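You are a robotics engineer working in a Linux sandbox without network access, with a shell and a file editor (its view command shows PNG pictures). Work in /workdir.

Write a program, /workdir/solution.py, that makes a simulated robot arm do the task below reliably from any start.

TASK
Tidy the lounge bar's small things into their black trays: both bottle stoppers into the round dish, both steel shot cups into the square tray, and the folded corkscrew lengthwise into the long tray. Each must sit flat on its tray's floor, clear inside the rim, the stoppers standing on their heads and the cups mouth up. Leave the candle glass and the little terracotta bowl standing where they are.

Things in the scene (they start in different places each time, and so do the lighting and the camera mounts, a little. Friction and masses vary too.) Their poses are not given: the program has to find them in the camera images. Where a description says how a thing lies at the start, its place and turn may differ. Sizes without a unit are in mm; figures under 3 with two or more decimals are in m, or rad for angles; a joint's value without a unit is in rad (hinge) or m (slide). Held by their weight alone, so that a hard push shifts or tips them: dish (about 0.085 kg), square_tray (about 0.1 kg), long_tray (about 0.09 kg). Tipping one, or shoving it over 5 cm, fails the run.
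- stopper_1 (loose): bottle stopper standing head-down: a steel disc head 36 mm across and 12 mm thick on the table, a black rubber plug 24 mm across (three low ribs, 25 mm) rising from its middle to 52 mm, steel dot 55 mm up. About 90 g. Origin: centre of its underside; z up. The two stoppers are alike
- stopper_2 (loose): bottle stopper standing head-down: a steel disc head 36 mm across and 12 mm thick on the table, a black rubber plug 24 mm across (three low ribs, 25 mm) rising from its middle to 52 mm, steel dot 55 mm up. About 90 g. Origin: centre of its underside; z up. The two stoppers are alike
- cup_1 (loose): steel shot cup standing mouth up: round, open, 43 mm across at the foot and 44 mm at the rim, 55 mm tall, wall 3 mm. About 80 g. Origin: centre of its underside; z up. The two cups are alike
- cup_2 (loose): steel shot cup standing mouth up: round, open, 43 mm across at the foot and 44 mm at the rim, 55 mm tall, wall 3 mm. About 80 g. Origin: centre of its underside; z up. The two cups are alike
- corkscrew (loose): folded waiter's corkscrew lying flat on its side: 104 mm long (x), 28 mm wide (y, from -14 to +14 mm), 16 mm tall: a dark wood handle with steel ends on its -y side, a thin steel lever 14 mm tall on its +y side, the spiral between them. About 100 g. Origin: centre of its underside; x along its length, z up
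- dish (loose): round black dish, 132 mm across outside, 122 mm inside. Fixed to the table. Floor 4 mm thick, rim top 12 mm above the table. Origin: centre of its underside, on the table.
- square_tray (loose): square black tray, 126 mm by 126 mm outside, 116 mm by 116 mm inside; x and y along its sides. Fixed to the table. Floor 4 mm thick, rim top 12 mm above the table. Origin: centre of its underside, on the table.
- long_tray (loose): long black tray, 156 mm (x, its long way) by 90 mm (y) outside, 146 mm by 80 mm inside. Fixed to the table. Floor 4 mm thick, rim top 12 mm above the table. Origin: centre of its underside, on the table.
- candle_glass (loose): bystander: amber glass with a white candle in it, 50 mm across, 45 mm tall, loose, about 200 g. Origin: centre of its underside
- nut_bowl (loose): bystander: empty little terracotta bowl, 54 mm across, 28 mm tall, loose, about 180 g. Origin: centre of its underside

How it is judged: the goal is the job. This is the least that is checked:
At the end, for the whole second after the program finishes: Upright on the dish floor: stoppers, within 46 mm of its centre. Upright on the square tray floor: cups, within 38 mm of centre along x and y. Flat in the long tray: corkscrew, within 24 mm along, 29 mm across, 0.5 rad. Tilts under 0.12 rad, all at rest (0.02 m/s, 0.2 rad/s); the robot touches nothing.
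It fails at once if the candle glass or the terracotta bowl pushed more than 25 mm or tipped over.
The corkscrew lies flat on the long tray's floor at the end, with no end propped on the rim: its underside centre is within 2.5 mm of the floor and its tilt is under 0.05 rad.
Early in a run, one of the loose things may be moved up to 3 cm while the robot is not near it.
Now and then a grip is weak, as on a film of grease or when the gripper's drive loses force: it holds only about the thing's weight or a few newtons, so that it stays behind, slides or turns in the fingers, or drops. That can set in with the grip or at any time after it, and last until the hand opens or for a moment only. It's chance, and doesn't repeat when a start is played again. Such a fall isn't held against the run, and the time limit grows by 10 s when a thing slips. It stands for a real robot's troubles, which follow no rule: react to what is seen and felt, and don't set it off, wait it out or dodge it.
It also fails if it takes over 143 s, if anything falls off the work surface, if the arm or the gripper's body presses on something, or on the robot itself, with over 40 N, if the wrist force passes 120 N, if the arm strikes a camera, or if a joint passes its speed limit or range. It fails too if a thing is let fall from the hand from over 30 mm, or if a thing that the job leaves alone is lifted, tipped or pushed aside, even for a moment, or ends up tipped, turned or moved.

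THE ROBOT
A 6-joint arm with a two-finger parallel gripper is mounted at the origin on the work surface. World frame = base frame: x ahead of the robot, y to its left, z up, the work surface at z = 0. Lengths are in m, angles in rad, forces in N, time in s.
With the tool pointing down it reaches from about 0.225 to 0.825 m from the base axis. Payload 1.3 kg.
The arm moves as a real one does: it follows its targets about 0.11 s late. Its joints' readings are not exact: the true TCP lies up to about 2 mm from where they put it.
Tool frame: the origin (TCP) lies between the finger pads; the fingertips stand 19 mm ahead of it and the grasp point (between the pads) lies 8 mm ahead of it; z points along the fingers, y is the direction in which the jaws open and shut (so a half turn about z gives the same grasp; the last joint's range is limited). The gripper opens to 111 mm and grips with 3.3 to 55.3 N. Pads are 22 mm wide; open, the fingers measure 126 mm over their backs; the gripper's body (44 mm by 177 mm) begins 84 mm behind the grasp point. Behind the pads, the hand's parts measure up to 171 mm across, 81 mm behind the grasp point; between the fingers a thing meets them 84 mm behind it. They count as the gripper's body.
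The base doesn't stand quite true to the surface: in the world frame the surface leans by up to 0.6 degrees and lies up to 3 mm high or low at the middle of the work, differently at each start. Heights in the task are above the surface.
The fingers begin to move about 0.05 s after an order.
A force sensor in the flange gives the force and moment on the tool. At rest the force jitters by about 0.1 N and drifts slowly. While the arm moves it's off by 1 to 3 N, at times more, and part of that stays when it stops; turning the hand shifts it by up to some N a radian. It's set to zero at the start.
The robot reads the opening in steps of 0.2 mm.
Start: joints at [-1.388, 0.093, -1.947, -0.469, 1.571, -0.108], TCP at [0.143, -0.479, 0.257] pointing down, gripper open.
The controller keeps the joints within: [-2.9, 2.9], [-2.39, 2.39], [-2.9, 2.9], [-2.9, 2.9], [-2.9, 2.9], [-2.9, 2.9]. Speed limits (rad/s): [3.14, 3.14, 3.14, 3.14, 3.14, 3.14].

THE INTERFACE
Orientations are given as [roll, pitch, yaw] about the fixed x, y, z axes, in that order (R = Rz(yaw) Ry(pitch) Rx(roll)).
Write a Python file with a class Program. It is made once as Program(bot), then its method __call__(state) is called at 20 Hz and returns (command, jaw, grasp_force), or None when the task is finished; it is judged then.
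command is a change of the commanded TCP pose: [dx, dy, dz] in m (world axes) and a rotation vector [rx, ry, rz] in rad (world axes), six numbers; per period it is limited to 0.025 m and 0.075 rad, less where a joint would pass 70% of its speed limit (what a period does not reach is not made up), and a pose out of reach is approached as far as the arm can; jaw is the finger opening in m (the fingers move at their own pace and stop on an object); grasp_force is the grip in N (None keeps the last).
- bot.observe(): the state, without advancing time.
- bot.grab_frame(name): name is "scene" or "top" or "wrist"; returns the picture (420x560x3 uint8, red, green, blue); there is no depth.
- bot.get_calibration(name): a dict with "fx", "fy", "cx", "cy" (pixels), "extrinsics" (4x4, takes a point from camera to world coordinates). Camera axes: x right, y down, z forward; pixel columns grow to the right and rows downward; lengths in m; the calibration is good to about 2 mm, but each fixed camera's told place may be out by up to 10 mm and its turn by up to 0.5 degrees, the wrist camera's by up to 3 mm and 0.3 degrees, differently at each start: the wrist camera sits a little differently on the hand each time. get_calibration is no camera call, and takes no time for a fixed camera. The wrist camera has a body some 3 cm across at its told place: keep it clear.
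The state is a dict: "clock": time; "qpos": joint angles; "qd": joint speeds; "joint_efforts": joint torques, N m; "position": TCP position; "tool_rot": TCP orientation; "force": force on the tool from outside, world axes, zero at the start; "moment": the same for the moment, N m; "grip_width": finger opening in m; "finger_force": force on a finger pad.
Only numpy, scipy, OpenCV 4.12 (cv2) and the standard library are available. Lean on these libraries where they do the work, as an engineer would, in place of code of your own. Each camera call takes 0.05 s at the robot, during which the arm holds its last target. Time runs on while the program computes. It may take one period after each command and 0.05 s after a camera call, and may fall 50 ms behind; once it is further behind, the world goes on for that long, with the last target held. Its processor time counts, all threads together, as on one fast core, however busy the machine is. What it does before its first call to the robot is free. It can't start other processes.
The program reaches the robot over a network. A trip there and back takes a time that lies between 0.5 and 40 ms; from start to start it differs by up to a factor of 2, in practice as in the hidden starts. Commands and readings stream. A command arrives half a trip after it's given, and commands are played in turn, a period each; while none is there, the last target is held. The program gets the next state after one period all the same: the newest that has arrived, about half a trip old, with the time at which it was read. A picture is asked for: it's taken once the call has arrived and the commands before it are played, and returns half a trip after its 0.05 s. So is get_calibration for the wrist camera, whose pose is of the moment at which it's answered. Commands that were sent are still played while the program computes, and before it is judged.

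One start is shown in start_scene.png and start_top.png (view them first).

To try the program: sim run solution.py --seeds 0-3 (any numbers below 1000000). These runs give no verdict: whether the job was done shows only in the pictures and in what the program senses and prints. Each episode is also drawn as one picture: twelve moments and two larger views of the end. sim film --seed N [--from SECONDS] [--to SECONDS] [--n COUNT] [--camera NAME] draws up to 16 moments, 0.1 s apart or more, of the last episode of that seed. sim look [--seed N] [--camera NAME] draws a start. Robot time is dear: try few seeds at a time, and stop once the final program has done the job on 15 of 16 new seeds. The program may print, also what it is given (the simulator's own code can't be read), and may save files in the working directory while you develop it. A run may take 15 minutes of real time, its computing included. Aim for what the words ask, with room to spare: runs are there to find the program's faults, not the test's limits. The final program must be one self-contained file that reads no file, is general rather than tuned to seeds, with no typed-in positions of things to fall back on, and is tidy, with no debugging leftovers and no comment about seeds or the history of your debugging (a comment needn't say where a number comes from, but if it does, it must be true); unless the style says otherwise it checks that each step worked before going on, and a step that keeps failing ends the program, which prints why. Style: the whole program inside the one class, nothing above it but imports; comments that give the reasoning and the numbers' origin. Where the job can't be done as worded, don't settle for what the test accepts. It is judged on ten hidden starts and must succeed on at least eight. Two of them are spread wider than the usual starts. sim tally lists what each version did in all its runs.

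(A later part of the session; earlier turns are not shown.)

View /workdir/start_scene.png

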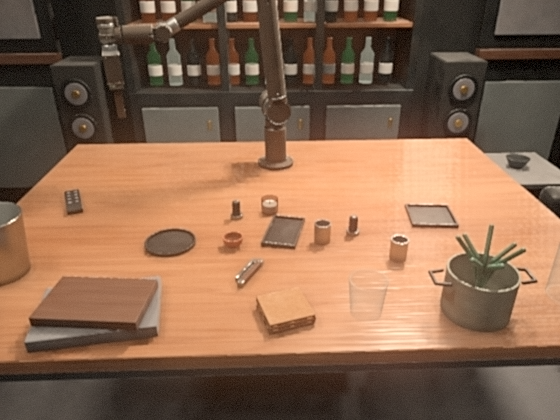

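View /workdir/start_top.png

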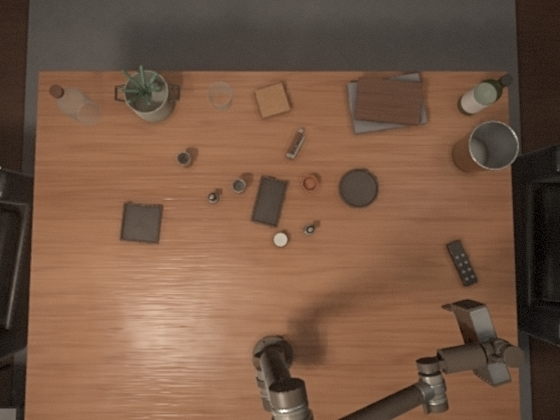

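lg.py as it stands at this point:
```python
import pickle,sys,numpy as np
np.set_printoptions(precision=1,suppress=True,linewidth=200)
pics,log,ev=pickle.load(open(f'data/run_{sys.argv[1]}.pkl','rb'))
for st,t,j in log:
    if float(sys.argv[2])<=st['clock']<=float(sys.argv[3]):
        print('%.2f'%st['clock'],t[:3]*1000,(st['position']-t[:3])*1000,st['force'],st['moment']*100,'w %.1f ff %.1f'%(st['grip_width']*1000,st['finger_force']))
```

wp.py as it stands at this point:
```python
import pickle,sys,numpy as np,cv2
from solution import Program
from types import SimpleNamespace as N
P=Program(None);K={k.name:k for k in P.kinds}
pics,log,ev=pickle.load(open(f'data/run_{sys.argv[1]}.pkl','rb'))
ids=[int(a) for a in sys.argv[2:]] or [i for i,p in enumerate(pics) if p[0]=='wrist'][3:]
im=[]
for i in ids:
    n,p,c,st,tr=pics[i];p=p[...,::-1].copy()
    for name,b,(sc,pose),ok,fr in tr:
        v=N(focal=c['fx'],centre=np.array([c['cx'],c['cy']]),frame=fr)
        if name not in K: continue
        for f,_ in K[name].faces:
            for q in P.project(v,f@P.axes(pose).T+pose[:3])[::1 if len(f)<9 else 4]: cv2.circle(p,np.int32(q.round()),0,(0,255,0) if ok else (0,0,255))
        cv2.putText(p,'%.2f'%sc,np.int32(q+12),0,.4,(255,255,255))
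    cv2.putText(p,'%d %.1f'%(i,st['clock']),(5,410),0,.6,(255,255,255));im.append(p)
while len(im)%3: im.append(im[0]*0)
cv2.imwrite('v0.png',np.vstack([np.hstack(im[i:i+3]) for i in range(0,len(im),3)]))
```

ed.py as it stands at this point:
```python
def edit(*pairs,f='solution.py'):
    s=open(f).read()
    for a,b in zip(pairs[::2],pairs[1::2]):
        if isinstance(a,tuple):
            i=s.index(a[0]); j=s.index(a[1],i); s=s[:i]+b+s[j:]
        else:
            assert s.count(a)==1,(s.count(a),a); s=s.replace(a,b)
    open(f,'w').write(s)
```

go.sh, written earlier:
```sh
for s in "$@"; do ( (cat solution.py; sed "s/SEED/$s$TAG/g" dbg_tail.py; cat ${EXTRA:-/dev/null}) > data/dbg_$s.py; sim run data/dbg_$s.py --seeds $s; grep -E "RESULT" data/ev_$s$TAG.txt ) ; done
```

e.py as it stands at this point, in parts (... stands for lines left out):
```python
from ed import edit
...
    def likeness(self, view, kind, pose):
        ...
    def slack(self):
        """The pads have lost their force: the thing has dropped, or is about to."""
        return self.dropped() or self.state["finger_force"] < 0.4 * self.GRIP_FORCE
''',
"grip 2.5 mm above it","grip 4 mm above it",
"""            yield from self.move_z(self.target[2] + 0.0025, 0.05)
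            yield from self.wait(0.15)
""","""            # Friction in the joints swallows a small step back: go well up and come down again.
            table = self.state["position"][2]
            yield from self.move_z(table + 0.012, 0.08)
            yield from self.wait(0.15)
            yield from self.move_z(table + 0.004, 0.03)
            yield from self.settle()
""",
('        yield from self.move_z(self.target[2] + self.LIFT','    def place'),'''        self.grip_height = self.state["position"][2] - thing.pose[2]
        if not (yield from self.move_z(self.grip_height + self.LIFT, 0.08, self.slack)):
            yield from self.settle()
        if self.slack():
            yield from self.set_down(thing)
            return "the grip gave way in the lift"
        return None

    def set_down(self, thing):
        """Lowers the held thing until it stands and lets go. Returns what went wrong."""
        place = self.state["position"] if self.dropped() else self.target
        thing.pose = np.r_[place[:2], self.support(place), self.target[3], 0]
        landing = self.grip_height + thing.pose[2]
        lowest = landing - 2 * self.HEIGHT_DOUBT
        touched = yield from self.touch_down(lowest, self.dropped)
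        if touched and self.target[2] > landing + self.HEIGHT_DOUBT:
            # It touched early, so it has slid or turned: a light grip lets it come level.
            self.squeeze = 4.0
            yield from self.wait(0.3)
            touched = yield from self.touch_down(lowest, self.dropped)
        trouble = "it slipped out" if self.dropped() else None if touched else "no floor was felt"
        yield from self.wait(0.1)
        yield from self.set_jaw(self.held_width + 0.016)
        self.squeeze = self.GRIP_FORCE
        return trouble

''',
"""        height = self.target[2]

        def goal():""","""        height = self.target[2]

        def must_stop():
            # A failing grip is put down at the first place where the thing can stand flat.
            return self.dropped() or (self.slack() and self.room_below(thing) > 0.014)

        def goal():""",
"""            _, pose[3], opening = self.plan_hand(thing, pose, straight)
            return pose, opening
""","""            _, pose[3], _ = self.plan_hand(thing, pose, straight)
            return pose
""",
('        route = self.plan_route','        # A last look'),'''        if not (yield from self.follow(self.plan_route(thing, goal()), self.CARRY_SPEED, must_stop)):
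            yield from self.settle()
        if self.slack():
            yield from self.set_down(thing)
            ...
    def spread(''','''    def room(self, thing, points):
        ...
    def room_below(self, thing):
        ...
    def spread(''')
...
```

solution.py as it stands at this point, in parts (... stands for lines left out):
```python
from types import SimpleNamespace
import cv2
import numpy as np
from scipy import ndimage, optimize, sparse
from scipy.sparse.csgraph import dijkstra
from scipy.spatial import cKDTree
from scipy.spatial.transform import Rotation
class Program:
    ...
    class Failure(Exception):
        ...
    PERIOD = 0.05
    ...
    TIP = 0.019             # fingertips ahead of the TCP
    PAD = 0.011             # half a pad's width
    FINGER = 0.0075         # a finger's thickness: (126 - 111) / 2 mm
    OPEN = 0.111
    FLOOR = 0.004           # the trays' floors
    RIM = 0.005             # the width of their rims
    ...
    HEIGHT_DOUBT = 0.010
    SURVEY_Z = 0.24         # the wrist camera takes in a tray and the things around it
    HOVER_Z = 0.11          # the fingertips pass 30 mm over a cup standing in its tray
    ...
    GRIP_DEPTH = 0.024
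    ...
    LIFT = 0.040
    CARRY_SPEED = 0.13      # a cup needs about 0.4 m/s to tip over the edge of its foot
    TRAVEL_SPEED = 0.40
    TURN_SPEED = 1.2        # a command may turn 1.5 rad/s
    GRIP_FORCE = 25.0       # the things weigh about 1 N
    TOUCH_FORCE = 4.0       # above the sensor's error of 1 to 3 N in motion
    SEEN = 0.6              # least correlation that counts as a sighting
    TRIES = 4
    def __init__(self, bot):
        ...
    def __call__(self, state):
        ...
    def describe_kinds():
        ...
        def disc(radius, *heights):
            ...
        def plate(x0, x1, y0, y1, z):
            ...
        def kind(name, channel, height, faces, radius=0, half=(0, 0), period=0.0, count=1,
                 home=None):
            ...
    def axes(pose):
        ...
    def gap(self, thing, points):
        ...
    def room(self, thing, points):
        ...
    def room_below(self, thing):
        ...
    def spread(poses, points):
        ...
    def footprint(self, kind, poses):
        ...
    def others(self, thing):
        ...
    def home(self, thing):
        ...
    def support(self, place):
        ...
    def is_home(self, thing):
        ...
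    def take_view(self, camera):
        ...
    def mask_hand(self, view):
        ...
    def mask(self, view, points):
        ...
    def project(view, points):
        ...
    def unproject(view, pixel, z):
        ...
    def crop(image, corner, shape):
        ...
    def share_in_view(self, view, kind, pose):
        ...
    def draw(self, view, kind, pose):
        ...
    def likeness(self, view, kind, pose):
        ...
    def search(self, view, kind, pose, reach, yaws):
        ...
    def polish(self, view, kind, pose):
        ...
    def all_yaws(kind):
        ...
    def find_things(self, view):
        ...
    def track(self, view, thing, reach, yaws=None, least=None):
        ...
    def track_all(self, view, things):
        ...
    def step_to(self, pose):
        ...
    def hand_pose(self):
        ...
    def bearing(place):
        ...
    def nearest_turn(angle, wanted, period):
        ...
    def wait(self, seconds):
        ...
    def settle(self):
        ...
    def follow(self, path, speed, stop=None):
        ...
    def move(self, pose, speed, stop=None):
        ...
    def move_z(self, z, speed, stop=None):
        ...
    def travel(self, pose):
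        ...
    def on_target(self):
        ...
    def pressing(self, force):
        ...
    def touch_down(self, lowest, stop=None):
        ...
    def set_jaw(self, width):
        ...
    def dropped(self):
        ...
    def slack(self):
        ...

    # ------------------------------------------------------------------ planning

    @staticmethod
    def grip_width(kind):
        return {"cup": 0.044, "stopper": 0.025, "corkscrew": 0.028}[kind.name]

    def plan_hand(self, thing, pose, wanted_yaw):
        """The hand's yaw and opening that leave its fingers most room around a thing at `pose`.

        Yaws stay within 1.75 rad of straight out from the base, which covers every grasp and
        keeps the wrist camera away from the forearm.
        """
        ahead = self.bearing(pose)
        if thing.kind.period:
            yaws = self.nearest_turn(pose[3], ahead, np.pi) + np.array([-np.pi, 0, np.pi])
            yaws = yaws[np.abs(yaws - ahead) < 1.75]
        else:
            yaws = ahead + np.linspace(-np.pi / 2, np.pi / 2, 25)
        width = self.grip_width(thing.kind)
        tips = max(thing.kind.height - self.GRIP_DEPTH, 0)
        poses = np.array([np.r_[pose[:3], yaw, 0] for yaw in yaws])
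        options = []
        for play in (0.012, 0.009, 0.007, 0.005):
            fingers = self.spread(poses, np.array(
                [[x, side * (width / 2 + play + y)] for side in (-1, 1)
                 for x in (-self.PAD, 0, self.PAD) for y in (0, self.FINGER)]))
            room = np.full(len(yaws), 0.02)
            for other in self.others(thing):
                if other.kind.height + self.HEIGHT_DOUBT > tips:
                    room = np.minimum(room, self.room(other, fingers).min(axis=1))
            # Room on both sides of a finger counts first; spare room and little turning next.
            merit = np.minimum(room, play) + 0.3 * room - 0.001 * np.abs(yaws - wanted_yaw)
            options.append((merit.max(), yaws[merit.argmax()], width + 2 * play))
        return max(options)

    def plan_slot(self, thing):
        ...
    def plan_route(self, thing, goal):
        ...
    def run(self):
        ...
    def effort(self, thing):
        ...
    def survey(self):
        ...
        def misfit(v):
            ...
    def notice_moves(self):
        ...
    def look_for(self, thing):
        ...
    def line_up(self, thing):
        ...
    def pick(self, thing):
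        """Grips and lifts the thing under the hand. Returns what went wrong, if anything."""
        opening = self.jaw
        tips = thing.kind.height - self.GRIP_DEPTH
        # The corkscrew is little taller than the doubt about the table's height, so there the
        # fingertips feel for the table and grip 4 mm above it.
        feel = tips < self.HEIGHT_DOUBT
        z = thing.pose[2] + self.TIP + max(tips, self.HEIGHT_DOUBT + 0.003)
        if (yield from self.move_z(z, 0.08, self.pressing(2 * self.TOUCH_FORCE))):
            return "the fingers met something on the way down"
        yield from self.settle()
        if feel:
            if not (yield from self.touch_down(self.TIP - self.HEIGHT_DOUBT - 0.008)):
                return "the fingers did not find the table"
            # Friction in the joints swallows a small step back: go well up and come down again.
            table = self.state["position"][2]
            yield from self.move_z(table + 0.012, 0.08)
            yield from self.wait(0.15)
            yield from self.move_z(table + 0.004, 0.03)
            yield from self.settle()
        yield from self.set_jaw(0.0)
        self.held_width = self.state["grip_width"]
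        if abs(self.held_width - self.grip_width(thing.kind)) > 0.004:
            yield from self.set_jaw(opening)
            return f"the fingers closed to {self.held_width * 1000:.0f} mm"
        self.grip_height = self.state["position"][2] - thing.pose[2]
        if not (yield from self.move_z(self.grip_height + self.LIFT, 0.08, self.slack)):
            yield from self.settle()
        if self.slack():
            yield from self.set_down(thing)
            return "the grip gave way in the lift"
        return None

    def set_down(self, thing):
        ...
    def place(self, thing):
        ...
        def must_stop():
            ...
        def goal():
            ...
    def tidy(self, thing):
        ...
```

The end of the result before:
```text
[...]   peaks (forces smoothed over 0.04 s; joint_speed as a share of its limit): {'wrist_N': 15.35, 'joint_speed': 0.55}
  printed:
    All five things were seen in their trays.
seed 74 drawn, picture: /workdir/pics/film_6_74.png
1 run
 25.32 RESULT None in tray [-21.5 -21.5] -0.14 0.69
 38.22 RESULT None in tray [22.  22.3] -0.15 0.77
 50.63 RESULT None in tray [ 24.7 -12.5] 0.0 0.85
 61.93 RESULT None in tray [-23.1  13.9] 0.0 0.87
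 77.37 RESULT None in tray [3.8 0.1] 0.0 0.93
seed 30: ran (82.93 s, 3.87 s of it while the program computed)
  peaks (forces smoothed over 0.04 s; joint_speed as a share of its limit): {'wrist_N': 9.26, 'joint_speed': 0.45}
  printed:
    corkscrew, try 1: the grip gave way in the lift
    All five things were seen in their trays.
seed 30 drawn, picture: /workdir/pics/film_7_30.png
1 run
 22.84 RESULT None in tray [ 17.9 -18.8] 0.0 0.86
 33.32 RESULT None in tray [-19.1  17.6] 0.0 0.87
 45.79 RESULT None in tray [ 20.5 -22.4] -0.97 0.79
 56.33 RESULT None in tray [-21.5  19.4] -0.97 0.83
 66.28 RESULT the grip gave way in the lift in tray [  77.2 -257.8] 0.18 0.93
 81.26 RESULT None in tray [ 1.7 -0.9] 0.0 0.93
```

```bash
cd /workdir; cat > sm.py <<'E'
import pickle,sys,numpy as np
for s in sys.argv[1:]:
    pics,log,ev=pickle.load(open(f'data/run_{s}.pkl','rb'))
    F=np.array([np.linalg.norm(l[0]['force']) for l in log]);T=np.array([l[0]['clock'] for l in log])
    print('==',s,'peak',F.max().round(1),T[F.argmax()].round(2))
    for e in ev:
        w=e.split()
        if 'moved' in w and (('True' in w and float(w[-1])>6 and int(w[1])>3) or ('False' in w and 'wrist' in w)): print(e)
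        if 'touch False' in e: print(e)
E
python3 sm.py 71 74 30; grep touch data/ev_71.txt data/ev_30.txt; python3 lg.py 71 69.8 74.6;  python3 lg.py 30 62 65 | awk 'NR%2'; python3 wp.py 74
```

View /workdir/v0.png

```text
== 71 peak 41.2 73.8
  9.81     4 top corkscrew True 0.92 [ 0.4051 -0.0766  0.      4.183   0.    ] moved 28.0
== 74 peak 17.2 66.92
== 30 peak 10.7 61.23
  9.72     5 wrist bowl False 0.66 [0.4772 0.0311 0.     0.     0.    ] moved 1.4
 34.51     13 wrist cup False 0.69 [ 0.5552 -0.0099  0.      0.      0.    ] moved 1.5
 64.23 touch False [0.5445 0.2348 0.0622] 0.0224
data/ev_71.txt: 21.31 touch True [ 0.4707 -0.4695  0.0587] 0.0426
data/ev_71.txt: 35.39 touch True [0.664  0.0293 0.0541] 0.0234
data/ev_71.txt: 52.92 touch True [ 0.5208 -0.4363  0.0551] 0.0424
data/ev_71.txt: 64.34 touch True [ 0.628  -0.0084  0.0545] 0.0234
data/ev_71.txt: 70.95 touch True [ 0.4073 -0.0752  0.0169] 0.0519
data/ev_71.txt: 73.45 touch True [ 0.41   -0.0771  0.017 ] 0.0293
data/ev_71.txt: 79.76 touch True [ 0.409  -0.0762  0.0169] 0.0519
data/ev_71.txt: 90.18 touch True [0.3482 0.428  0.0215] 0.0279
data/ev_30.txt: 20.99 touch True [ 0.5255 -0.3883  0.0583] 0.0234
data/ev_30.txt: 31.47 touch True [ 0.4893 -0.3525  0.0587] 0.0234
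data/ev_30.txt: 43.89 touch True [0.6324 0.1211 0.0535] 0.0438
data/ev_30.txt: 54.42 touch True [0.5806 0.0902 0.0541] 0.0434
data/ev_30.txt: 61.23 touch True [0.5452 0.2343 0.018 ] 0.0521
data/ev_30.txt: 64.23 touch False [0.5445 0.2348 0.0622] 0.0224
data/ev_30.txt: 70.58 touch True [0.5472 0.2331 0.0181] 0.0519
data/ev_30.txt: 79.11 touch True [0.4511 0.4861 0.0243] 0.0279
69.80 [406.9 -75.7  32. ] [ 0.5 -0.5  0.9] [-3.3  3.3 -0.1] [19.9 17.2  8.8] w 51.9 ff 0.0
69.85 [406.9 -75.7  32. ] [ 0.4 -0.4  0.5] [-3.5  3.2  0.2] [18.5 17.8  6.9] w 51.9 ff 0.0
69.90 [406.9 -75.7  32. ] [ 0.4 -0.4  0.4] [-3.4  3.2  0.6] [19.4 16.8  9.2] w 51.9 ff 0.0
69.95 [406.9 -75.7  32. ] [ 0.4 -0.4  0.4] [-3.3  3.3  0.6] [19.3 18.   9. ] w 51.9 ff 0.0
70.00 [406.9 -75.7  31. ] [ 0.3 -0.4  1.3] [-3.3  3.3  0.5] [19.8 15.   8. ] w 51.9 ff 0.0
70.05 [406.9 -75.7  30. ] [ 0.3 -0.4  2.4] [-3.5  3.1  0.4] [19.7 16.1  8.9] w 51.9 ff 0.0
70.10 [406.9 -75.7  29. ] [ 0.5 -0.2  3.2] [-3.3  3.5  0.8] [21.  15.2  9.2] w 51.9 ff 0.0
70.15 [406.9 -75.7  28. ] [ 0.4 -0.1  3.3] [-3.1  3.3  0.5] [18.3 19.5  9.3] w 51.9 ff 0.0
70.20 [406.9 -75.7  27. ] [0.2 0.  3.3] [-3.4  3.6  0. ] [21.4 19.2  8.7] w 51.9 ff 0.0
70.25 [406.9 -75.7  26. ] [0.2 0.  3.3] [-3.3  3.6  0.4] [23.9 16.4  9.2] w 51.9 ff 0.0
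70.30 [406.9 -75.7  25. ] [0.1 0.  3.3] [-3.4  3.7  0.3] [20.7 18.   8.7] w 51.9 ff 0.0
70.35 [406.9 -75.7  24. ] [0.1 0.1 3.2] [-3.5  3.7  0.4] [19.7 17.3 10.1] w 51.9 ff 0.0
70.40 [406.9 -75.7  23. ] [0.1 0.  3.2] [-3.3  3.7  0.6] [20.9 16.7  7.9] w 51.9 ff 0.0
70.45 [406.9 -75.7  22. ] [0.1 0.1 3.2] [-3.3  3.6  0.8] [20.  16.9  9.3] w 51.9 ff 0.0
70.50 [406.9 -75.7  21. ] [0.1 0.1 3.2] [-3.1  3.7  0.7] [21.5 15.9 10.2] w 51.9 ff 0.0
70.55 [406.9 -75.7  20. ] [0.1 0.1 3.2] [-3.1  3.   0.6] [19.8 15.7  8.7] w 51.9 ff 0.0
70.60 [406.9 -75.7  19. ] [0.1 0.  3.2] [-3.   3.5  0.8] [19.9 14.6 11.1] w 51.9 ff 0.0
70.65 [406.9 -75.7  18. ] [0.1 0.1 3.2] [-3.6  3.4  0.7] [21.4 17.8  8.7] w 51.9 ff 0.0
70.70 [406.9 -75.7  17. ] [0.1 0.1 3.2] [-3.8  3.1  0.2] [19.8 19.   9.7] w 51.9 ff 0.0
70.75 [406.9 -75.7  16. ] [0.1 0.1 3.2] [-3.5  3.3  0.2] [21.7 18.9 10.5] w 51.9 ff 0.0
70.80 [406.9 -75.7  15. ] [0.1 0.1 3.2] [-3.9  3.5  0.5] [20.3 18.3  9.7] w 51.9 ff 0.0
70.85 [406.9 -75.7  14. ] [0.1 0.1 3.2] [-3.8  3.5  0.7] [20.3 18.6  8.5] w 51.9 ff 0.1
70.90 [406.9 -75.7  18.1] [ 0.2  0.2 -1. ] [-9.2  5.5 10.9] [ 44.  108.1   8.8] w 51.9 ff 4.9
70.95 [406.9 -75.7  18.6] [ 0.3  0.4 -1.7] [-11.2   5.9  16.1] [ 37.5 143.7   3.7] w 51.9 ff 7.7
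71.00 [406.9 -75.7  19.8] [ 0.3  0.5 -2.8] [-9.9  4.4 13.1] [ 17.3 115.6   1.4] w 51.9 ff 6.3
71.05 [406.9 -75.7  21.3] [ 0.3  0.4 -4.3] [-5.3  3.8  7.6] [17.1 42.2  8.4] w 51.9 ff 3.6
71.10 [406.9 -75.7  22.9] [ 0.   0.1 -5.7] [-1.2  2.8  2.4] [  6.8 -22.5   9.2] w 51.9 ff 1.0
71.15 [406.9 -75.7  24.4] [-1.1  0.3 -7.1] [-2.4  2.9  0.9] [15.5 -5.5 10.3] w 51.9 ff 0.5
71.20 [406.9 -75.7  26. ] [-2.5  1.3 -8.3] [-3.6  3.5 -0.3] [22.1 21.4 11.2] w 51.9 ff 0.0
71.25 [406.9 -75.7  27.5] [-2.1  2.  -8.2] [-3.5  3.7 -0. ] [20.  16.7  9.2] w 51.9 ff 0.0
71.30 [406.9 -75.7  28.5] [-2.1  2.1 -7.1] [-3.5  3.4 -0.1] [18.9 16.3  9.1] w 51.9 ff 0.0
71.35 [406.9 -75.7  28.9] [-2.4  2.  -5.8] [-3.4  3.1 -0.1] [19.  20.4  6.4] w 51.9 ff 0.0
71.40 [406.9 -75.7  28.9] [-2.3  1.6 -3.9] [-3.9  3.1 -0.6] [19.1 22.5  8.3] w 51.9 ff 0.0
71.45 [406.9 -75.7  28.9] [-1.8  1.2 -2.4] [-3.2  3.4  0.2] [19.4 19.8  7.7] w 51.9 ff 0.0
71.50 [406.9 -75.7  28.9] [-1.3  0.9 -1.4] [-3.6  3.   0.4] [20.  18.9  8.8] w 51.9 ff 0.0
71.55 [406.9 -75.7  28.7] [-1.1  0.8 -0.7] [-3.7  3.5  0.4] [19.7 19.6  7.5] w 51.9 ff 0.0
71.60 [406.9 -75.7  28.3] [-0.8  0.7  0. ] [-3.5  3.4  0.2] [20.4 19.9  8.4] w 51.9 ff 0.0
71.65 [406.9 -75.7  27.6] [-0.6  0.6  0.8] [-3.6  3.4  0.4] [20.  19.  10.1] w 51.9 ff 0.0
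71.70 [406.9 -75.7  26.8] [-0.5  0.5  1.7] [-3.7  3.5  0.1] [19.7 21.  10.2] w 51.9 ff 0.0
71.75 [406.9 -75.7  25.7] [-0.5  0.5  2.8] [-3.4  3.5  0.2] [20.9 19.2  9. ] w 51.9 ff 0.0
71.80 [406.9 -75.7  24.6] [-0.4  0.4  4.1] [-3.7  3.5 -0.1] [21.4 22.5  8.4] w 51.9 ff 0.0
71.85 [406.9 -75.7  23.4] [0.7 0.1 5.8] [-3.   3.9  0.4] [21.7 18.   9.9] w 51.9 ff 0.0
71.90 [406.9 -75.7  22.5] [ 1.  -0.1  6.1] [-3.4  3.4  0.6] [20.2 18.1  9.7] w 51.9 ff 0.0
71.95 [406.9 -75.7  21.8] [ 0.8 -0.2  5.3] [-3.4  3.4  0.5] [21.7 19.9 11. ] w 51.9 ff 0.0
72.00 [406.9 -75.7  21.3] [ 1.  -0.3  4.7] [-3.7  3.8  0.3] [20.  19.   9.6] w 51.9 ff 0.0
72.05 [406.9 -75.7  21. ] [ 0.9 -0.3  3.7] [-3.5  3.6  0.1] [21.7 19.  11.2] w 51.9 ff 0.0
72.10 [406.9 -75.7  20.9] [ 0.9 -0.3  2.7] [-3.3  3.1  0.5] [20.1 17.5  7.7] w 51.9 ff 0.0
72.15 [406.9 -75.7  20.9] [ 0.9 -0.3  1.9] [-3.2  3.4  0.3] [19.4 18.1  8.2] w 51.9 ff 0.0
72.20 [406.9 -75.7  20.9] [ 0.8 -0.3  1.3] [-3.5  3.1  0.3] [18.7 16.8  6.7] w 51.9 ff 0.0
72.25 [406.9 -75.7  20.9] [ 0.8 -0.3  1. ] [-3.3  3.6  0.6] [19.7 15.8  8.5] w 51.9 ff 0.0
72.30 [406.9 -75.7  20.9] [ 0.8 -0.2  0.8] [-3.4  3.5  0.7] [20.6 17.3 10.1] w 51.9 ff 0.0
72.35 [406.9 -75.7  20.9] [ 0.8 -0.2  0.7] [-3.4  3.4  0.6] [20.9 17.6 10.5] w 51.9 ff 0.0
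72.40 [406.9 -75.7  20.9] [ 0.8 -0.2  0.6] [-3.5  3.5  0.6] [20.1 17.   9.1] w 51.9 ff 0.0
72.45 [406.9 -75.7  20.9] [ 0.8 -0.2  0.5] [-3.5  3.4  0.5] [20.3 18.  10.6] w 51.9 ff 0.0
72.50 [406.9 -75.7  20.9] [ 0.7 -0.2  0.5] [-3.3  3.4  0.6] [19.2 16.5  9.4] w 49.5 ff 0.0
72.55 [406.9 -75.7  20.9] [ 0.7 -0.2  0.5] [-3.5  3.5  0.3] [19.6 17.4  8.3] w 43.4 ff 0.0
72.60 [406.9 -75.7  20.9] [ 0.7 -0.2  0.5] [-3.4  3.5  0.4] [22.2 17.6  9. ] w 36.0 ff 0.0
72.65 [406.9 -75.7  20.9] [ 0.7 -0.1  0.4] [-2.6  3.4  0.3] [22.1 16.6  9.7] w 28.3 ff 0.1
72.70 [406.9 -75.7  20.9] [ 0.7 -0.1  0.4] [-3.1  3.3  0.1] [19.7 14.6  8.8] w 27.9 ff 25.0
72.75 [406.9 -75.7  20.9] [ 0.7 -0.1  0.4] [-3.3  3.2  0.2] [19.3 14.8  7.9] w 27.9 ff 25.0
72.80 [406.9 -75.7  21.5] [ 0.7 -0.1 -0.1] [-3.4  3.3  0.4] [19.4 17.1  8.9] w 27.9 ff 25.0
72.85 [406.9 -75.7  22.6] [ 0.7 -0.1 -1.3] [-3.4  3.2  0.3] [19.2 17.9  9. ] w 27.9 ff 25.0
72.90 [406.9 -75.7  21.6] [ 0.8 -0.1 -0.3] [-3.8  3.3  0.7] [19.4 17.9  7.9] w 27.9 ff 5.9
72.95 [406.9 -75.7  20.6] [ 0.8 -0.1  0.8] [-3.4  3.4  0.7] [19.2 16.9  7. ] w 28.1 ff 2.3
73.00 [406.9 -75.7  19.6] [ 0.7 -0.1  1.7] [-3.4  3.4  0.5] [18.9 17.9  7.7] w 28.1 ff 2.1
73.05 [406.9 -75.7  18.6] [ 0.8 -0.1  2.7] [-3.4  3.4  0.4] [19.4 17.9  8.2] w 28.1 ff 2.1
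73.10 [406.9 -75.7  17.6] [ 0.8 -0.1  3.4] [-3.1  3.3  0.4] [19.5 16.8  9.3] w 28.1 ff 2.0
73.15 [406.9 -75.7  16.6] [ 0.8 -0.2  3.7] [-3.4  3.4  0.3] [19.7 20.   8.1] w 28.1 ff 2.1
73.20 [406.9 -75.7  15.6] [ 0.9 -0.2  3.9] [-3.3  3.4  0.5] [20.9 14.4  8. ] w 28.1 ff 2.1
73.25 [406.9 -75.7  14.6] [ 0.8 -0.2  4. ] [-2.8  3.1  0.9] [17.4 12.2  9.5] w 28.1 ff 2.1
73.30 [406.9 -75.7  13.6] [ 0.7 -0.4  3.9] [-2.7  2.7  1. ] [16.7 10.8  9.9] w 28.1 ff 2.1
73.35 [406.9 -75.7  12.6] [ 1.1 -0.7  4.4] [-3.7  3.2  3.9] [20.5 18.7  8.8] w 28.1 ff 2.9
73.40 [406.9 -75.7  18. ] [ 2.1 -1.1 -1. ] [-4.   3.5  8.7] [29.5 41.7 10.5] w 28.1 ff 4.3
73.45 [406.9 -75.7  18. ] [ 3.1 -1.4 -0.9] [-3.8  3.8 11.7] [28.3 38.6 10.9] w 29.3 ff 5.7
73.50 [406.9 -75.7  18. ] [ 2.6 -1.2 -1. ] [-3.4  3.9 11.3] [28.4 39.   9.6] w 28.3 ff 5.5
73.55 [406.9 -75.7  18. ] [ 1.8 -1.  -1. ] [-2.8  3.4  6.6] [14.7  3.2  9.8] w 28.1 ff 3.0
73.60 [406.9 -75.7  18. ] [ 1.3 -0.8 -0.9] [-3.1  4.1  6.2] [17.7  2.2 11.2] w 28.9 ff 2.8
73.65 [406.9 -75.7  18. ] [ 0.3 -0.2 -1. ] [-10.5   6.3  15.1] [ 58.3 134.6   6.8] w 31.3 ff 7.6
73.70 [406.9 -75.7  18. ] [-2.   1.5 -1. ] [-21.3   9.9  27.4] [119.5 327.4  -2.7] w 37.4 ff 13.8
73.75 [406.9 -75.7  18. ] [-3.7  2.6 -1.1] [-22.8   8.1  27.7] [ 46.6 360.2 -16. ] w 41.4 ff 13.6
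73.80 [406.9 -75.7  18. ] [-4.3  2.8 -1. ] [-25.3  10.7  30.8] [139.1 386.5   1.1] w 42.8 ff 15.3
73.85 [406.9 -75.7  18. ] [-4.5  3.1 -1. ] [-23.2   8.   27.9] [ 74.6 362.8  -9. ] w 43.4 ff 13.8
73.90 [406.9 -75.7  18. ] [-4.6  3.  -1. ] [-24.8   9.4  29.8] [114.8 382.7  -3.4] w 43.6 ff 14.8
73.95 [406.9 -75.7  18.8] [-4.6  3.1 -1.9] [-23.9   8.5  28.4] [ 90.1 374.6  -8.6] w 43.6 ff 14.1
74.00 [406.9 -75.7  20.5] [-4.6  3.1 -3.6] [-24.2   8.9  29.1] [106.4 380.6  -5.9] w 43.6 ff 14.6
74.05 [406.9 -75.7  23.1] [-4.6  3.1 -6.1] [-21.3   7.8  24.1] [ 76.5 327.7  -6.9] w 43.6 ff 12.1
74.10 [406.9 -75.7  26.5] [-4.7  3.1 -9.4] [-15.1   6.   16.1] [ 61.3 222.7   1.9] w 43.6 ff 7.9
74.15 [406.9 -75.7  30.8] [ -4.8   3.1 -13.4] [-4.5  3.1  1.5] [18.7 38.8  8.2] w 43.8 ff 1.0
74.20 [406.9 -75.7  36. ] [ -4.8   3.3 -17.2] [-3.5  3.6 -0.8] [20.  15.7  8.2] w 43.8 ff 0.1
74.25 [406.9 -75.7  42. ] [ -4.5   2.7 -19.9] [-3.6  3.6 -0.2] [20.2 18.  10.2] w 43.8 ff 0.0
74.30 [406.9 -75.7  48. ] [ -3.9   1.9 -21.3] [-2.9  3.7  1.2] [20.5 12.8  9.7] w 43.8 ff 0.0
74.35 [406.9 -75.7  54. ] [ -3.8   1.2 -22.2] [-3.2  3.5  0.5] [18.5 19.   8.4] w 43.8 ff 0.0
74.40 [406.9 -75.7  60. ] [ -3.8   0.6 -22.6] [-3.7  3.8  0.3] [20.1 19.2  9.7] w 43.8 ff 0.0
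74.45 [406.9 -75.7  66. ] [ -3.8  -0.1 -22.7] [-3.1  3.2 -0.3] [18.1 17.8  9. ] w 43.8 ff 0.0
74.50 [406.9 -75.7  72. ] [ -3.7  -0.1 -22.7] [-4.   3.4  0.1] [20.5 18.3  8.5] w 43.8 ff 0.0
74.55 [406.9 -75.7  78. ] [ -3.6   0.5 -22.8] [-4.   3.2  0.2] [22.8 17.7  9.1] w 43.8 ff 0.0
74.60 [406.9 -75.7  84. ] [ -3.5   0.6 -22.8] [-3.2  2.8  0.2] [20.4 17.7  9.9] w 43.8 ff 0.0
62.03 [544.8 234.5  26.8] [-1.5 -0.8  1.7] [-1.  -1.3 -0.8] [2.9 0.3 4. ] w 51.9 ff 0.0
62.13 [544.8 234.5  24.5] [-1.3 -0.7  4.2] [-0.9 -1.5 -1. ] [ 2.8 -0.6  1.6] w 51.9 ff 0.0
62.23 [544.8 234.5  22.9] [ 0.2 -0.2  7. ] [-0.8 -1.2 -0.6] [ 4.4 -1.1  1.1] w 51.9 ff 0.0
62.33 [544.8 234.5  22.1] [ 0.1 -0.3  5.4] [-0.8 -1.3 -0.4] [4.5 0.9 1.8] w 51.9 ff 0.0
62.43 [544.8 234.5  22. ] [ 0.1 -0.3  3.2] [-0.3 -0.9 -0.3] [ 4.4 -1.6  1.2] w 51.9 ff 0.0
62.53 [544.8 234.5  22. ] [-0.3 -0.4  1.5] [-0.7 -1.4 -0.7] [ 3.8 -1.2  2. ] w 51.9 ff 0.0
62.63 [544.8 234.5  22. ] [-0.4 -0.4  0.8] [-0.4 -1.3 -0.1] [ 5.2 -1.6  1.4] w 51.9 ff 0.0
62.73 [544.8 234.5  22. ] [-0.5 -0.5  0.3] [-0.6 -1.5 -0.6] [ 4.9 -1.3 -0.2] w 51.9 ff 0.0
62.83 [544.8 234.5  22. ] [-0.5 -0.5  0.1] [-0.4 -1.2 -0.7] [ 5.3 -0.7 -0.7] w 43.4 ff 0.0
62.93 [544.8 234.5  22. ] [-0.6 -0.1  0. ] [-0.7 -1.3 -0.1] [ 4.7 -0.2  0.3] w 28.3 ff 0.0
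63.03 [544.8 234.5  22. ] [-0.6 -0.   0. ] [-0.5 -1.1 -0.6] [4.2 1.5 2.2] w 27.9 ff 25.0
63.13 [544.8 234.5  23.7] [-0.6 -0.  -1.7] [-0.6 -1.2 -0.4] [ 5.  -1.6  1. ] w 27.9 ff 25.0
63.23 [544.8 234.5  27.7] [-0.6 -0.  -5.7] [-0.6 -1.4 -0.5] [ 4.   6.4 -0.7] w 27.9 ff 25.0
63.33 [544.8 234.5  34. ] [ -0.7  -0.1 -12. ] [ 0.6 -1.  -1.3] [ 11.8 -17.4   0.7] w 27.9 ff 25.0
63.43 [544.8 234.5  42. ] [ -2.3  -1.5 -17.4] [-0.1 -1.  -3.3] [ 5.8 -0.   1.9] w 27.9 ff 25.0
63.53 [544.8 234.5  50. ] [ -1.4  -1.6 -16.3] [-1.1 -1.1 -2.3] [ 6.3 -1.3  1. ] w 27.9 ff 25.0
63.63 [544.8 234.5  56.3] [ -0.5  -1.1 -12.6] [-0.9 -1.3 -1.6] [ 4.4 -0.9  2.3] w 27.9 ff 25.0
63.73 [544.8 234.5  60.3] [-0.2 -0.7 -8. ] [-0.2 -1.3 -1.3] [ 4.7 -2.8  1.8] w 27.9 ff 25.0
63.83 [544.8 234.5  62. ] [-0.  -0.7 -3.9] [-0.5 -1.6 -1.8] [ 0.9 -2.5  2.1] w 27.9 ff 25.0
63.93 [544.8 234.5  62. ] [-0.1 -0.5 -0.8] [-0.7 -1.2 -1.9] [ 0.4 -0.1  1.4] w 27.9 ff 25.0
64.03 [544.8 234.5  62. ] [-0.2 -0.5 -0. ] [-1.  -1.1 -2. ] [ 3.4 -2.3  1.7] w 27.9 ff 25.0
64.13 [544.8 234.5  62. ] [-0.4 -0.6 -0.2] [-0.4 -1.  -2.7] [ 2.8 -6.8  1.4] w 27.9 ff 25.0
64.23 [544.8 234.5  61. ] [-0.3  0.2  1.2] [-0.5 -1.  -1.2] [ 4.3 -4.3  4.2] w 22.4 ff 0.0
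64.33 [544.8 234.5  61. ] [-0.6  2.   1.5] [-0.7 -0.8 -0.8] [7.  0.7 1.4] w 3.0 ff 0.0
64.43 [544.8 234.5  61. ] [ 0.  -0.   1.4] [-0.8 -1.  -0.5] [ 5.  -0.6  1.8] w 3.4 ff 0.0
64.53 [544.8 234.5  61. ] [ 0.4 -1.3  1.4] [-0.8 -1.1 -0.8] [ 4.  -1.6  2.5] w 16.8 ff 0.0
64.63 [544.8 234.5  61. ] [ 0.3 -0.8  1.4] [-0.5 -1.3 -0.6] [ 5.4 -1.5  2.1] w 32.5 ff 0.0
64.73 [544.8 234.5  61. ] [ 0.6 -0.8  1.6] [-0.7 -1.3 -0.5] [ 5.3 -1.3  2.1] w 42.4 ff 0.0
64.83 [544.8 234.5  61. ] [ 0.5 -0.7  1.6] [-0.8 -1.5 -0.8] [ 4.  -0.9  1.8] w 43.6 ff 0.0
64.93 [544.8 234.5  61.9] [ 0.5 -0.5  0.8] [-0.7 -1.3 -0.6] [2.7 0.1 1.5] w 43.8 ff 0.0
```

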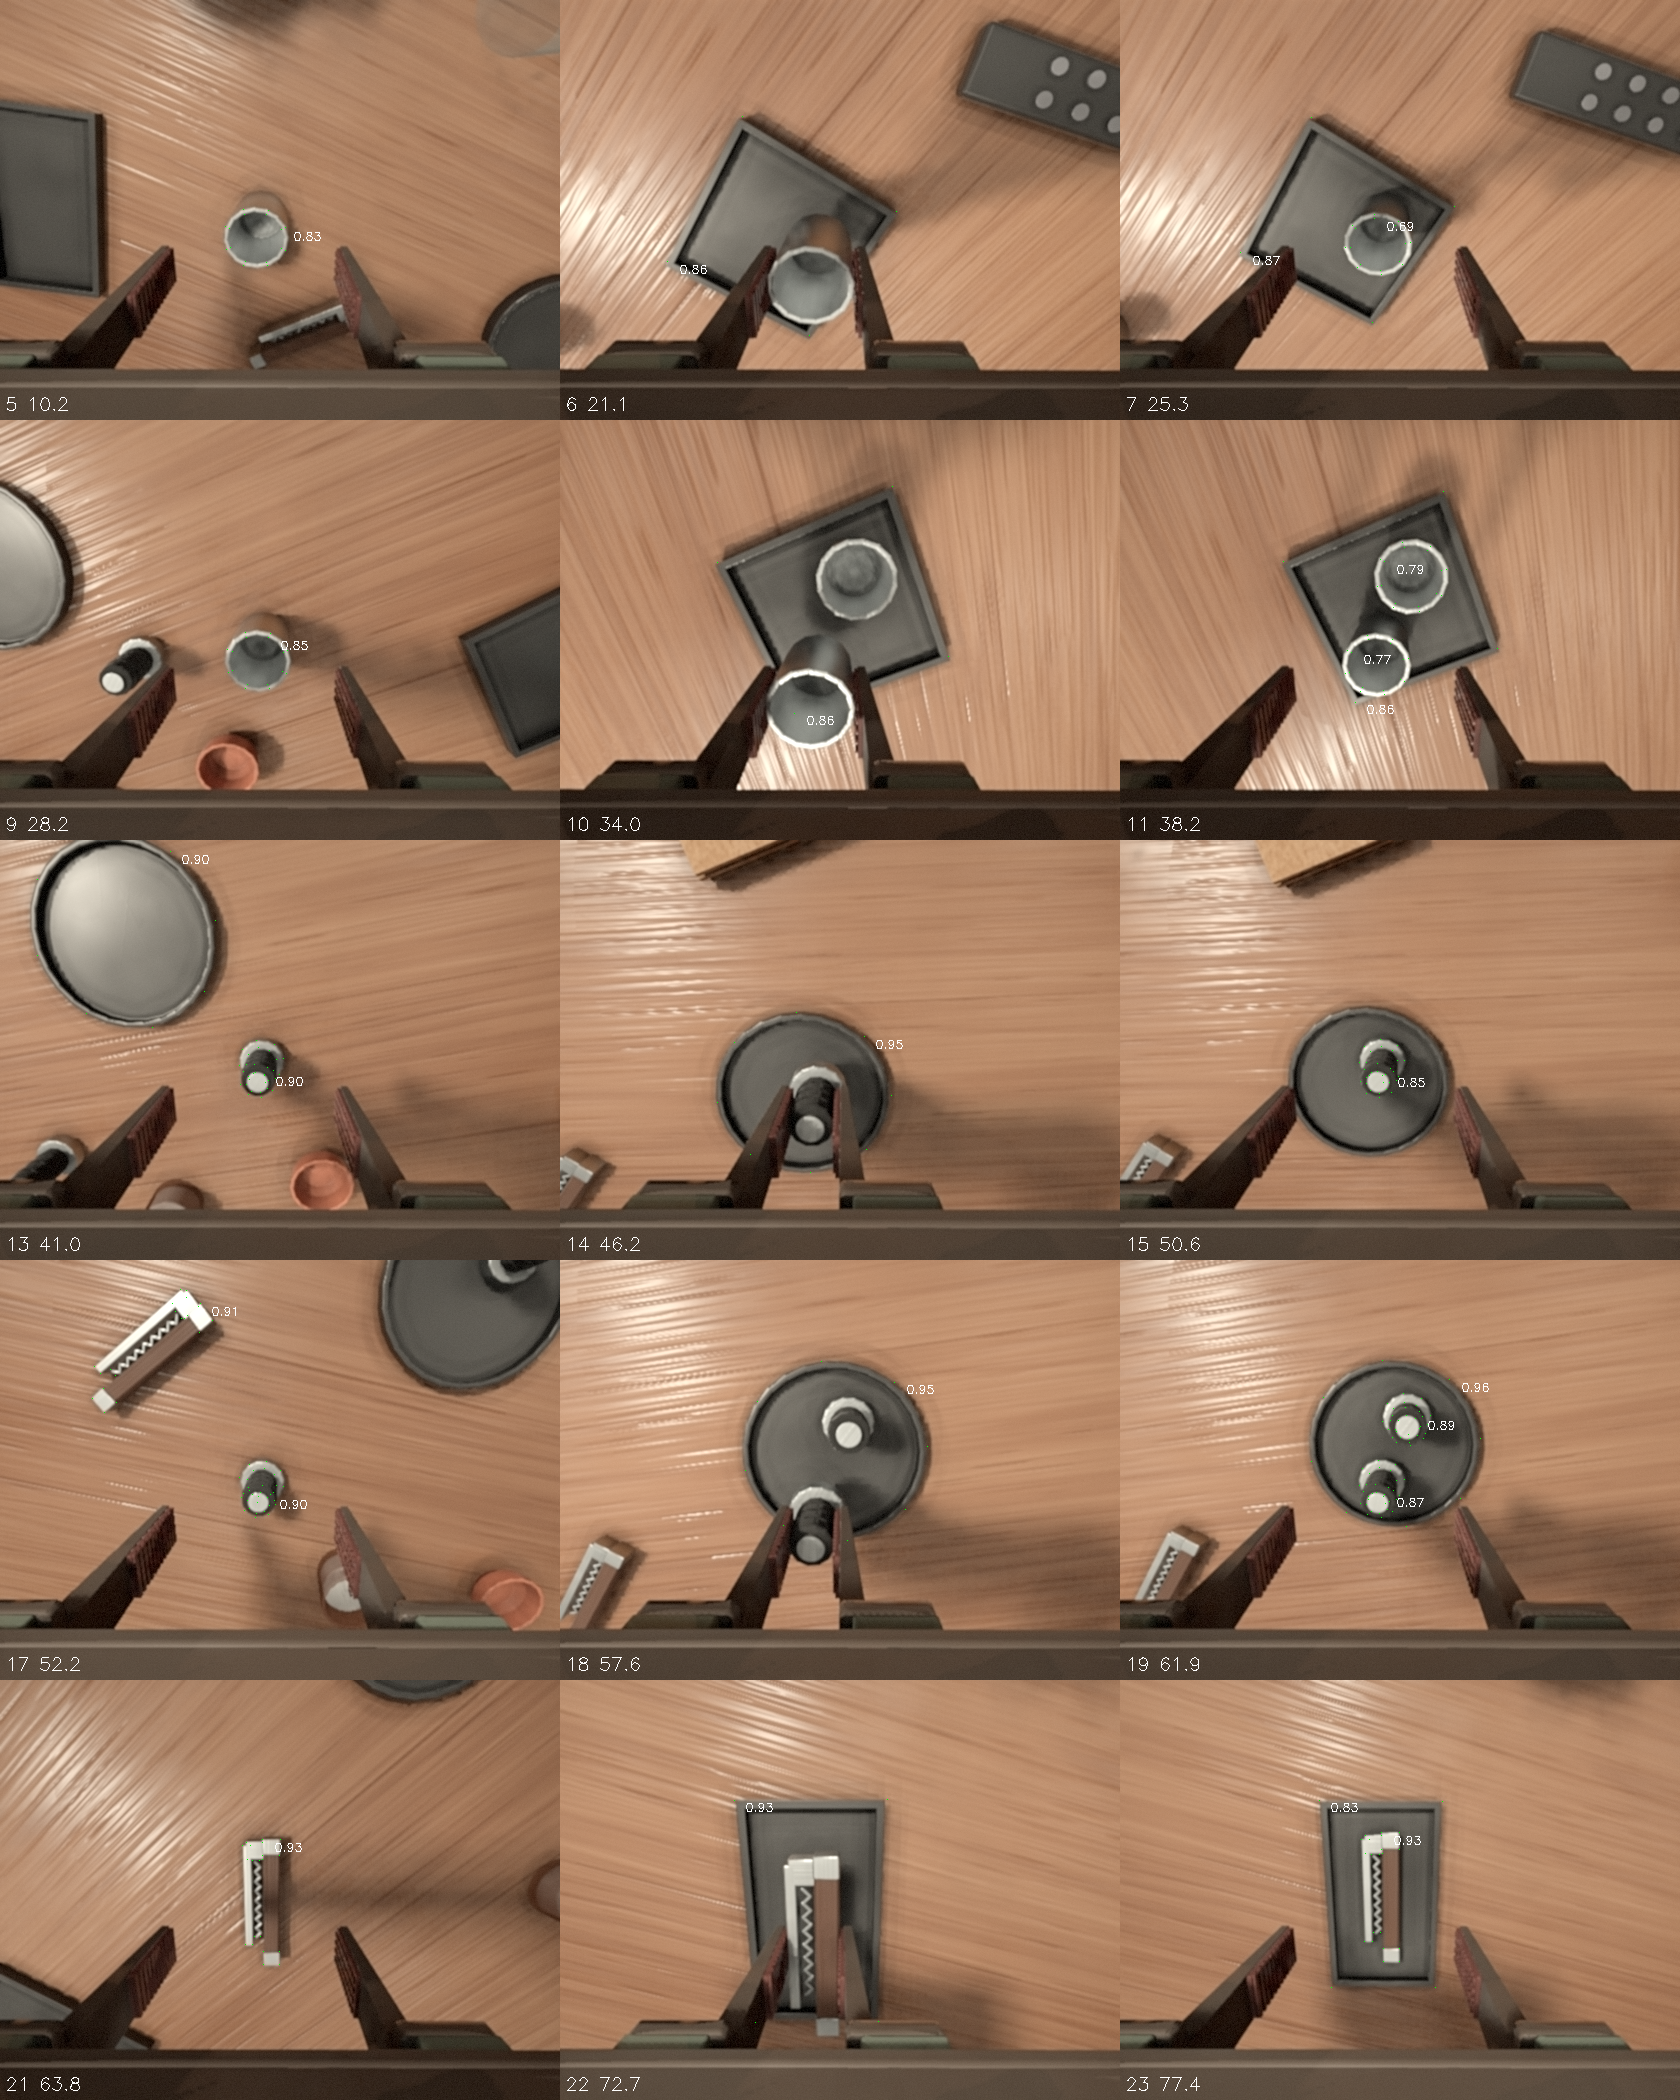

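```bash
cd /workdir; cat > e.py <<'E'
from ed import edit
edit("""            yield from self.set_down(thing)
            return "the grip gave way in the lift\"""","""            yield from self.set_down(thing, doubt=0.0)
            return "the grip gave way in the lift\"""",
"def set_down(self, thing):","def set_down(self, thing, doubt=2 * HEIGHT_DOUBT):",
"landing - 2 * self.HEIGHT_DOUBT","landing - doubt",
"""        yield from self.set_jaw(self.held_width + 0.016)
""","""        # Beside a low thing the fingertips may have slid to the floor, and would drag the tray
        # if they opened far.
        yield from self.set_jaw(self.held_width + (0.005 if self.is_low(thing) else 0.016))
""",
"""        tips = thing.kind.height - self.GRIP_DEPTH
        # The corkscrew is little taller than the doubt about the table's height, so there the
        # fingertips feel for the table and grip 4 mm above it.
        feel = tips < self.HEIGHT_DOUBT
""","""        tips = thing.kind.height - self.GRIP_DEPTH
""",
"        if feel:\n","""        if self.is_low(thing):
            # The corkscrew is little taller than the doubt about the table's height, so the
            # fingertips feel for the table and grip 4 mm above it.
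""",
"    def plan_hand(","""    def is_low(self, thing):
        return thing.kind.height < self.GRIP_DEPTH

    def plan_hand(""")
E
python3 e.py
cat > x_drop.py <<'E'

Dbg=Program
class Program(Dbg):
    cur=None; left=0
    def place(s,t):
        s.cur=t if t.tries==1 else None
        r=yield from super().place(t); s.cur=None; return r
    def __call__(s,st):
        r=super().__call__(st)
        if r is None: return r
        if s.cur is not None and s.gap(s.home(s.cur),st['position'][:2])<0.022:
            s.left=4; s.note('RESULT drop',s.cur.kind.name); s.cur=None
        if s.left:
            s.left-=1; return r[0],s.held_width+0.005,r[2]
        return r
E
TAG=d EXTRA=x_drop.py bash go.sh 3;  python3 sm.py 3d; python3 wp.py 3d
```

View /workdir/v0.png

```text
seed 3: ran (120.17 s, 6.37 s of it while the program computed)
  peaks (forces smoothed over 0.04 s; joint_speed as a share of its limit): {'wrist_N': 8.53, 'joint_speed': 0.34}
  printed:
    stopper, try 1: the grip gave way in the carry
    cup, try 1: the grip gave way in the carry
    stopper, try 1: the grip gave way in the carry
    cup, try 1: the grip gave way in the carry
    corkscrew, try 1: the grip gave way in the carry
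    stopper, try 2: it is not to be seen the right way up
    stopper, try 3: it is not to be seen the right way up
    stopper, try 4: it is not to be seen the right way up
    stopper, try 2: it is not to be seen the right way up
    stopper, try 3: it is not to be seen the right way up
    stopper, try 4: it is not to be seen the right way up
    cup, try 2: it is not to be seen the right way up
    cup, try 3: it is not to be seen the right way up
    cup, try 4: it is not to be seen the right way up
    cup, try 2: it is not to be seen the right way up
    cup, try 3: it is not to be seen the right way up
    cup, try 4: it is not to be seen the right way up
    corkscrew, try 2: it is not to be seen the right way up
    corkscrew, try 3: it is not to be seen the right way up
    corkscrew, try 4: it is not to be seen the right way up
    Stopped: not in its tray after 4 tries: cup, cup, corkscrew, stopper, stopper
seed 3 drawn, picture: /workdir/pics/film_8_3.png
1 run
 14.76 RESULT drop stopper
 17.95 RESULT the grip gave way in the carry in tray [ -2.8 -23.7] 0.59 0.88
 26.88 RESULT drop cup
 30.32 RESULT the grip gave way in the carry in tray [20.9 40.5] -0.94 0.9
 40.35 RESULT drop stopper
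 45.19 RESULT the grip gave way in the carry in tray [51.5 37.1] 0.9 0.85
 55.08 RESULT drop cup
 58.83 RESULT the grip gave way in the carry in tray [ 35.9 -42.5] -0.93 0.91
 68.58 RESULT drop corkscrew
 72.15 RESULT the grip gave way in the carry in tray [-4.3 -8.8] 0.06 0.93
 75.41 RESULT it is not to be seen the right way up in tray [  2.  -22.7] 0.59 0.88
 77.88 RESULT it is not to be seen the right way up in tray [  2.2 -22.6] 0.59 0.88
 80.42 RESULT it is not to be seen the right way up in tray [  2.2 -22.6] 0.59 0.88
 83.79 RESULT it is not to be seen the right way up in tray [51.5 37.2] 0.9 0.85
 86.32 RESULT it is not to be seen the right way up in tray [51.1 37.2] 0.9 0.85
 88.79 RESULT it is not to be seen the right way up in tray [51.2 37.1] 0.9 0.85
 93.36 RESULT it is not to be seen the right way up in tray [21.2 40.6] -0.94 0.9
 95.78 RESULT it is not to be seen the right way up in tray [21.2 40.6] -0.94 0.9
 98.23 RESULT it is not to be seen the right way up in tray [21.2 40.6] -0.94 0.9
100.91 RESULT it is not to be seen the right way up in tray [ 35.7 -42.6] -0.93 0.91
103.43 RESULT it is not to be seen the right way up in tray [ 35.7 -42.4] -0.93 0.91
106.91 RESULT it is not to be seen the right way up in tray [ 35.4 -42.4] -0.93 0.91
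112.27 RESULT it is not to be seen the right way up in tray [-4.7 -8.7] 0.06 0.93
115.21 RESULT it is not to be seen the right way up in tray [-5.  -8.7] 0.06 0.93
118.27 RESULT it is not to be seen the right way up in tray [-5.  -8.7] 0.06 0.93
== 3d peak 10.8 64.43
 15.16 touch False [0.4599 0.3368 0.0904] 0.0137
 16.96     6 wrist stopper False 0.07 [0.4123 0.336  0.004  0.     0.    ] moved 48.5
 17.95     7 wrist stopper False 0.45 [0.4649 0.2726 0.     0.     0.    ] moved 72.9
 27.28 touch False [ 0.5531 -0.3752  0.089 ] 0.0341
 29.18     10 wrist cup False 0.11 [ 0.5802 -0.3363  0.      0.      0.    ] moved 47.4
 30.32     11 wrist cup False -0.02 [ 0.619  -0.3911  0.004   0.      0.    ] moved 67.7
 40.75 touch False [0.5096 0.406  0.0908] 0.0137
 44.00     14 wrist stopper False 0.13 [0.5739 0.3947 0.     0.     0.    ] moved 65.3
 45.19     15 wrist stopper False 0.56 [0.5784 0.4135 0.     0.     0.    ] moved 69.2
 45.19     15 wrist stopper False 0.44 [0.4684 0.2778 0.     0.6303 0.    ] moved 68.1
 55.48 touch False [ 0.6381 -0.3774  0.0886] 0.0329
 57.68     18 wrist cup False 0.09 [ 0.6179 -0.341   0.      0.      0.    ] moved 41.6
 58.83     19 wrist cup False 0.64 [ 0.6351 -0.3154  0.      0.      0.    ] moved 62.1
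 58.83     19 wrist cup False -0.16 [ 0.584  -0.3826  0.004  -0.542   0.    ] moved 31.8
 68.98 touch False [0.6373 0.0098 0.0694] 0.0182
 70.93     22 wrist corkscrew False 0.54 [ 0.6554 -0.017   0.004   0.3444  0.    ] moved 39.5
 72.15     23 wrist corkscrew False 0.67 [ 0.6291 -0.0711  0.      3.3158  0.    ] moved 90.2
 74.20     25 wrist stopper False 0.07 [0.4077 0.3344 0.004  0.     0.    ] moved 53.4
 75.41     26 wrist stopper False 0.51 [0.5774 0.408  0.     0.     0.    ] moved 133.1
 75.41     26 wrist stopper False 0.12 [0.5028 0.3928 0.004  1.1272 0.    ] moved 14.9
 76.62     28 wrist stopper False 0.07 [0.4079 0.3346 0.004  0.     0.    ] moved 53.2
 77.88     29 wrist stopper False 0.51 [0.5772 0.4085 0.     0.     0.    ] moved 133.2
 77.88     29 wrist stopper False 0.1 [0.5036 0.3906 0.004  1.1272 0.    ] moved 16.6
 79.12     31 wrist stopper False 0.07 [0.4086 0.3334 0.004  0.     0.    ] moved 52.7
 80.42     32 wrist stopper False 0.52 [0.5768 0.4083 0.     0.     0.    ] moved 132.8
 80.42     32 wrist stopper False 0.11 [0.4999 0.3957 0.004  1.1272 0.    ] moved 14.1
 81.63     34 wrist stopper False 0.1 [0.571  0.3966 0.     0.     0.    ] moved 62.2
 83.79     35 wrist stopper False 0.6 [0.5797 0.4108 0.     0.     0.    ] moved 70.3
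 83.79     35 wrist stopper False -0.01 [0.471  0.3369 0.004  0.6303 0.    ] moved 13.9
 85.01     37 wrist stopper False 0.11 [0.5708 0.3962 0.     0.     0.    ] moved 62.0
 86.32     38 wrist stopper False 0.6 [0.5801 0.4109 0.     0.     0.    ] moved 70.7
 86.32     38 wrist stopper False -0.0 [0.4734 0.3373 0.004  0.6303 0.    ] moved 15.7
 87.58     40 wrist stopper False 0.1 [0.5712 0.3959 0.     0.     0.    ] moved 62.4
 88.79     41 wrist stopper False 0.6 [0.5801 0.4114 0.     0.     0.    ] moved 70.7
 88.79     41 wrist stopper False -0.01 [0.4736 0.337  0.004  0.6303 0.    ] moved 16.0
 92.10     43 wrist cup False 0.12 [ 0.5798 -0.3384  0.004   0.      0.    ] moved 45.5
 93.36     44 wrist cup False 0.62 [ 0.6366 -0.315   0.      0.      0.    ] moved 102.9
 93.36     44 wrist cup False 0.62 [ 0.6365 -0.3151  0.     -0.5684  0.    ] moved 62.3
 94.58     46 wrist cup False 0.13 [ 0.5789 -0.3366  0.      0.      0.    ] moved 46.5
 95.78     47 wrist cup False 0.62 [ 0.6368 -0.3151  0.      0.      0.    ] moved 103.0
 95.78     47 wrist cup False 0.62 [ 0.6367 -0.3148  0.     -0.5684  0.    ] moved 62.6
 97.02     49 wrist cup False 0.12 [ 0.5795 -0.3367  0.      0.      0.    ] moved 46.6
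 98.23     50 wrist cup False 0.62 [ 0.6366 -0.3149  0.      0.      0.    ] moved 103.0
 98.23     50 wrist cup False 0.62 [ 0.6365 -0.3151  0.     -0.5684  0.    ] moved 62.3
 99.64     52 wrist cup False 0.08 [ 0.6182 -0.3411  0.      0.      0.    ] moved 41.4
100.91     53 wrist cup False 0.65 [ 0.6351 -0.3147  0.      0.      0.    ] moved 62.7
100.91     53 wrist cup False -0.16 [ 0.5842 -0.3825  0.004  -0.542   0.    ] moved 31.9
102.17     55 wrist cup False 0.05 [ 0.6083 -0.3395  0.      0.      0.    ] moved 48.2
103.43     56 wrist cup False 0.64 [ 0.6349 -0.3146  0.      0.      0.    ] moved 62.9
103.43     56 wrist cup False -0.14 [ 0.5836 -0.3814  0.004  -0.542   0.    ] moved 31.1
105.65     58 wrist cup False 0.05 [ 0.6097 -0.3394  0.      0.      0.    ] moved 47.4
106.91     59 wrist cup False 0.65 [ 0.6349 -0.3148  0.      0.      0.    ] moved 62.6
106.91     59 wrist cup False -0.15 [ 0.5846 -0.3815  0.004  -0.542   0.    ] moved 32.1
109.81     61 wrist corkscrew False 0.51 [ 0.6613 -0.0151  0.004   0.3481  0.    ] moved 40.7
112.27     62 wrist corkscrew False 0.67 [ 0.6298 -0.0714  0.      3.3199  0.    ] moved 90.5
113.79     64 wrist corkscrew False 0.53 [ 0.6586 -0.0158  0.004   0.3295  0.    ] moved 40.0
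115.21     65 wrist corkscrew False 0.66 [ 0.629  -0.0716  0.      3.3147  0.    ] moved 90.7
116.79     67 wrist corkscrew False 0.53 [ 0.6572 -0.0164  0.004   0.3316  0.    ] moved 39.8
118.27     68 wrist corkscrew False 0.66 [ 0.6295 -0.0717  0.      3.3163  0.    ] moved 90.8
```

```text
read_image /workdir/v0.png failed: ret.returncode=1, ret.stderr=b'convert: the picture is 1680x6300 pixels; each side may be at most 4096\n'
```

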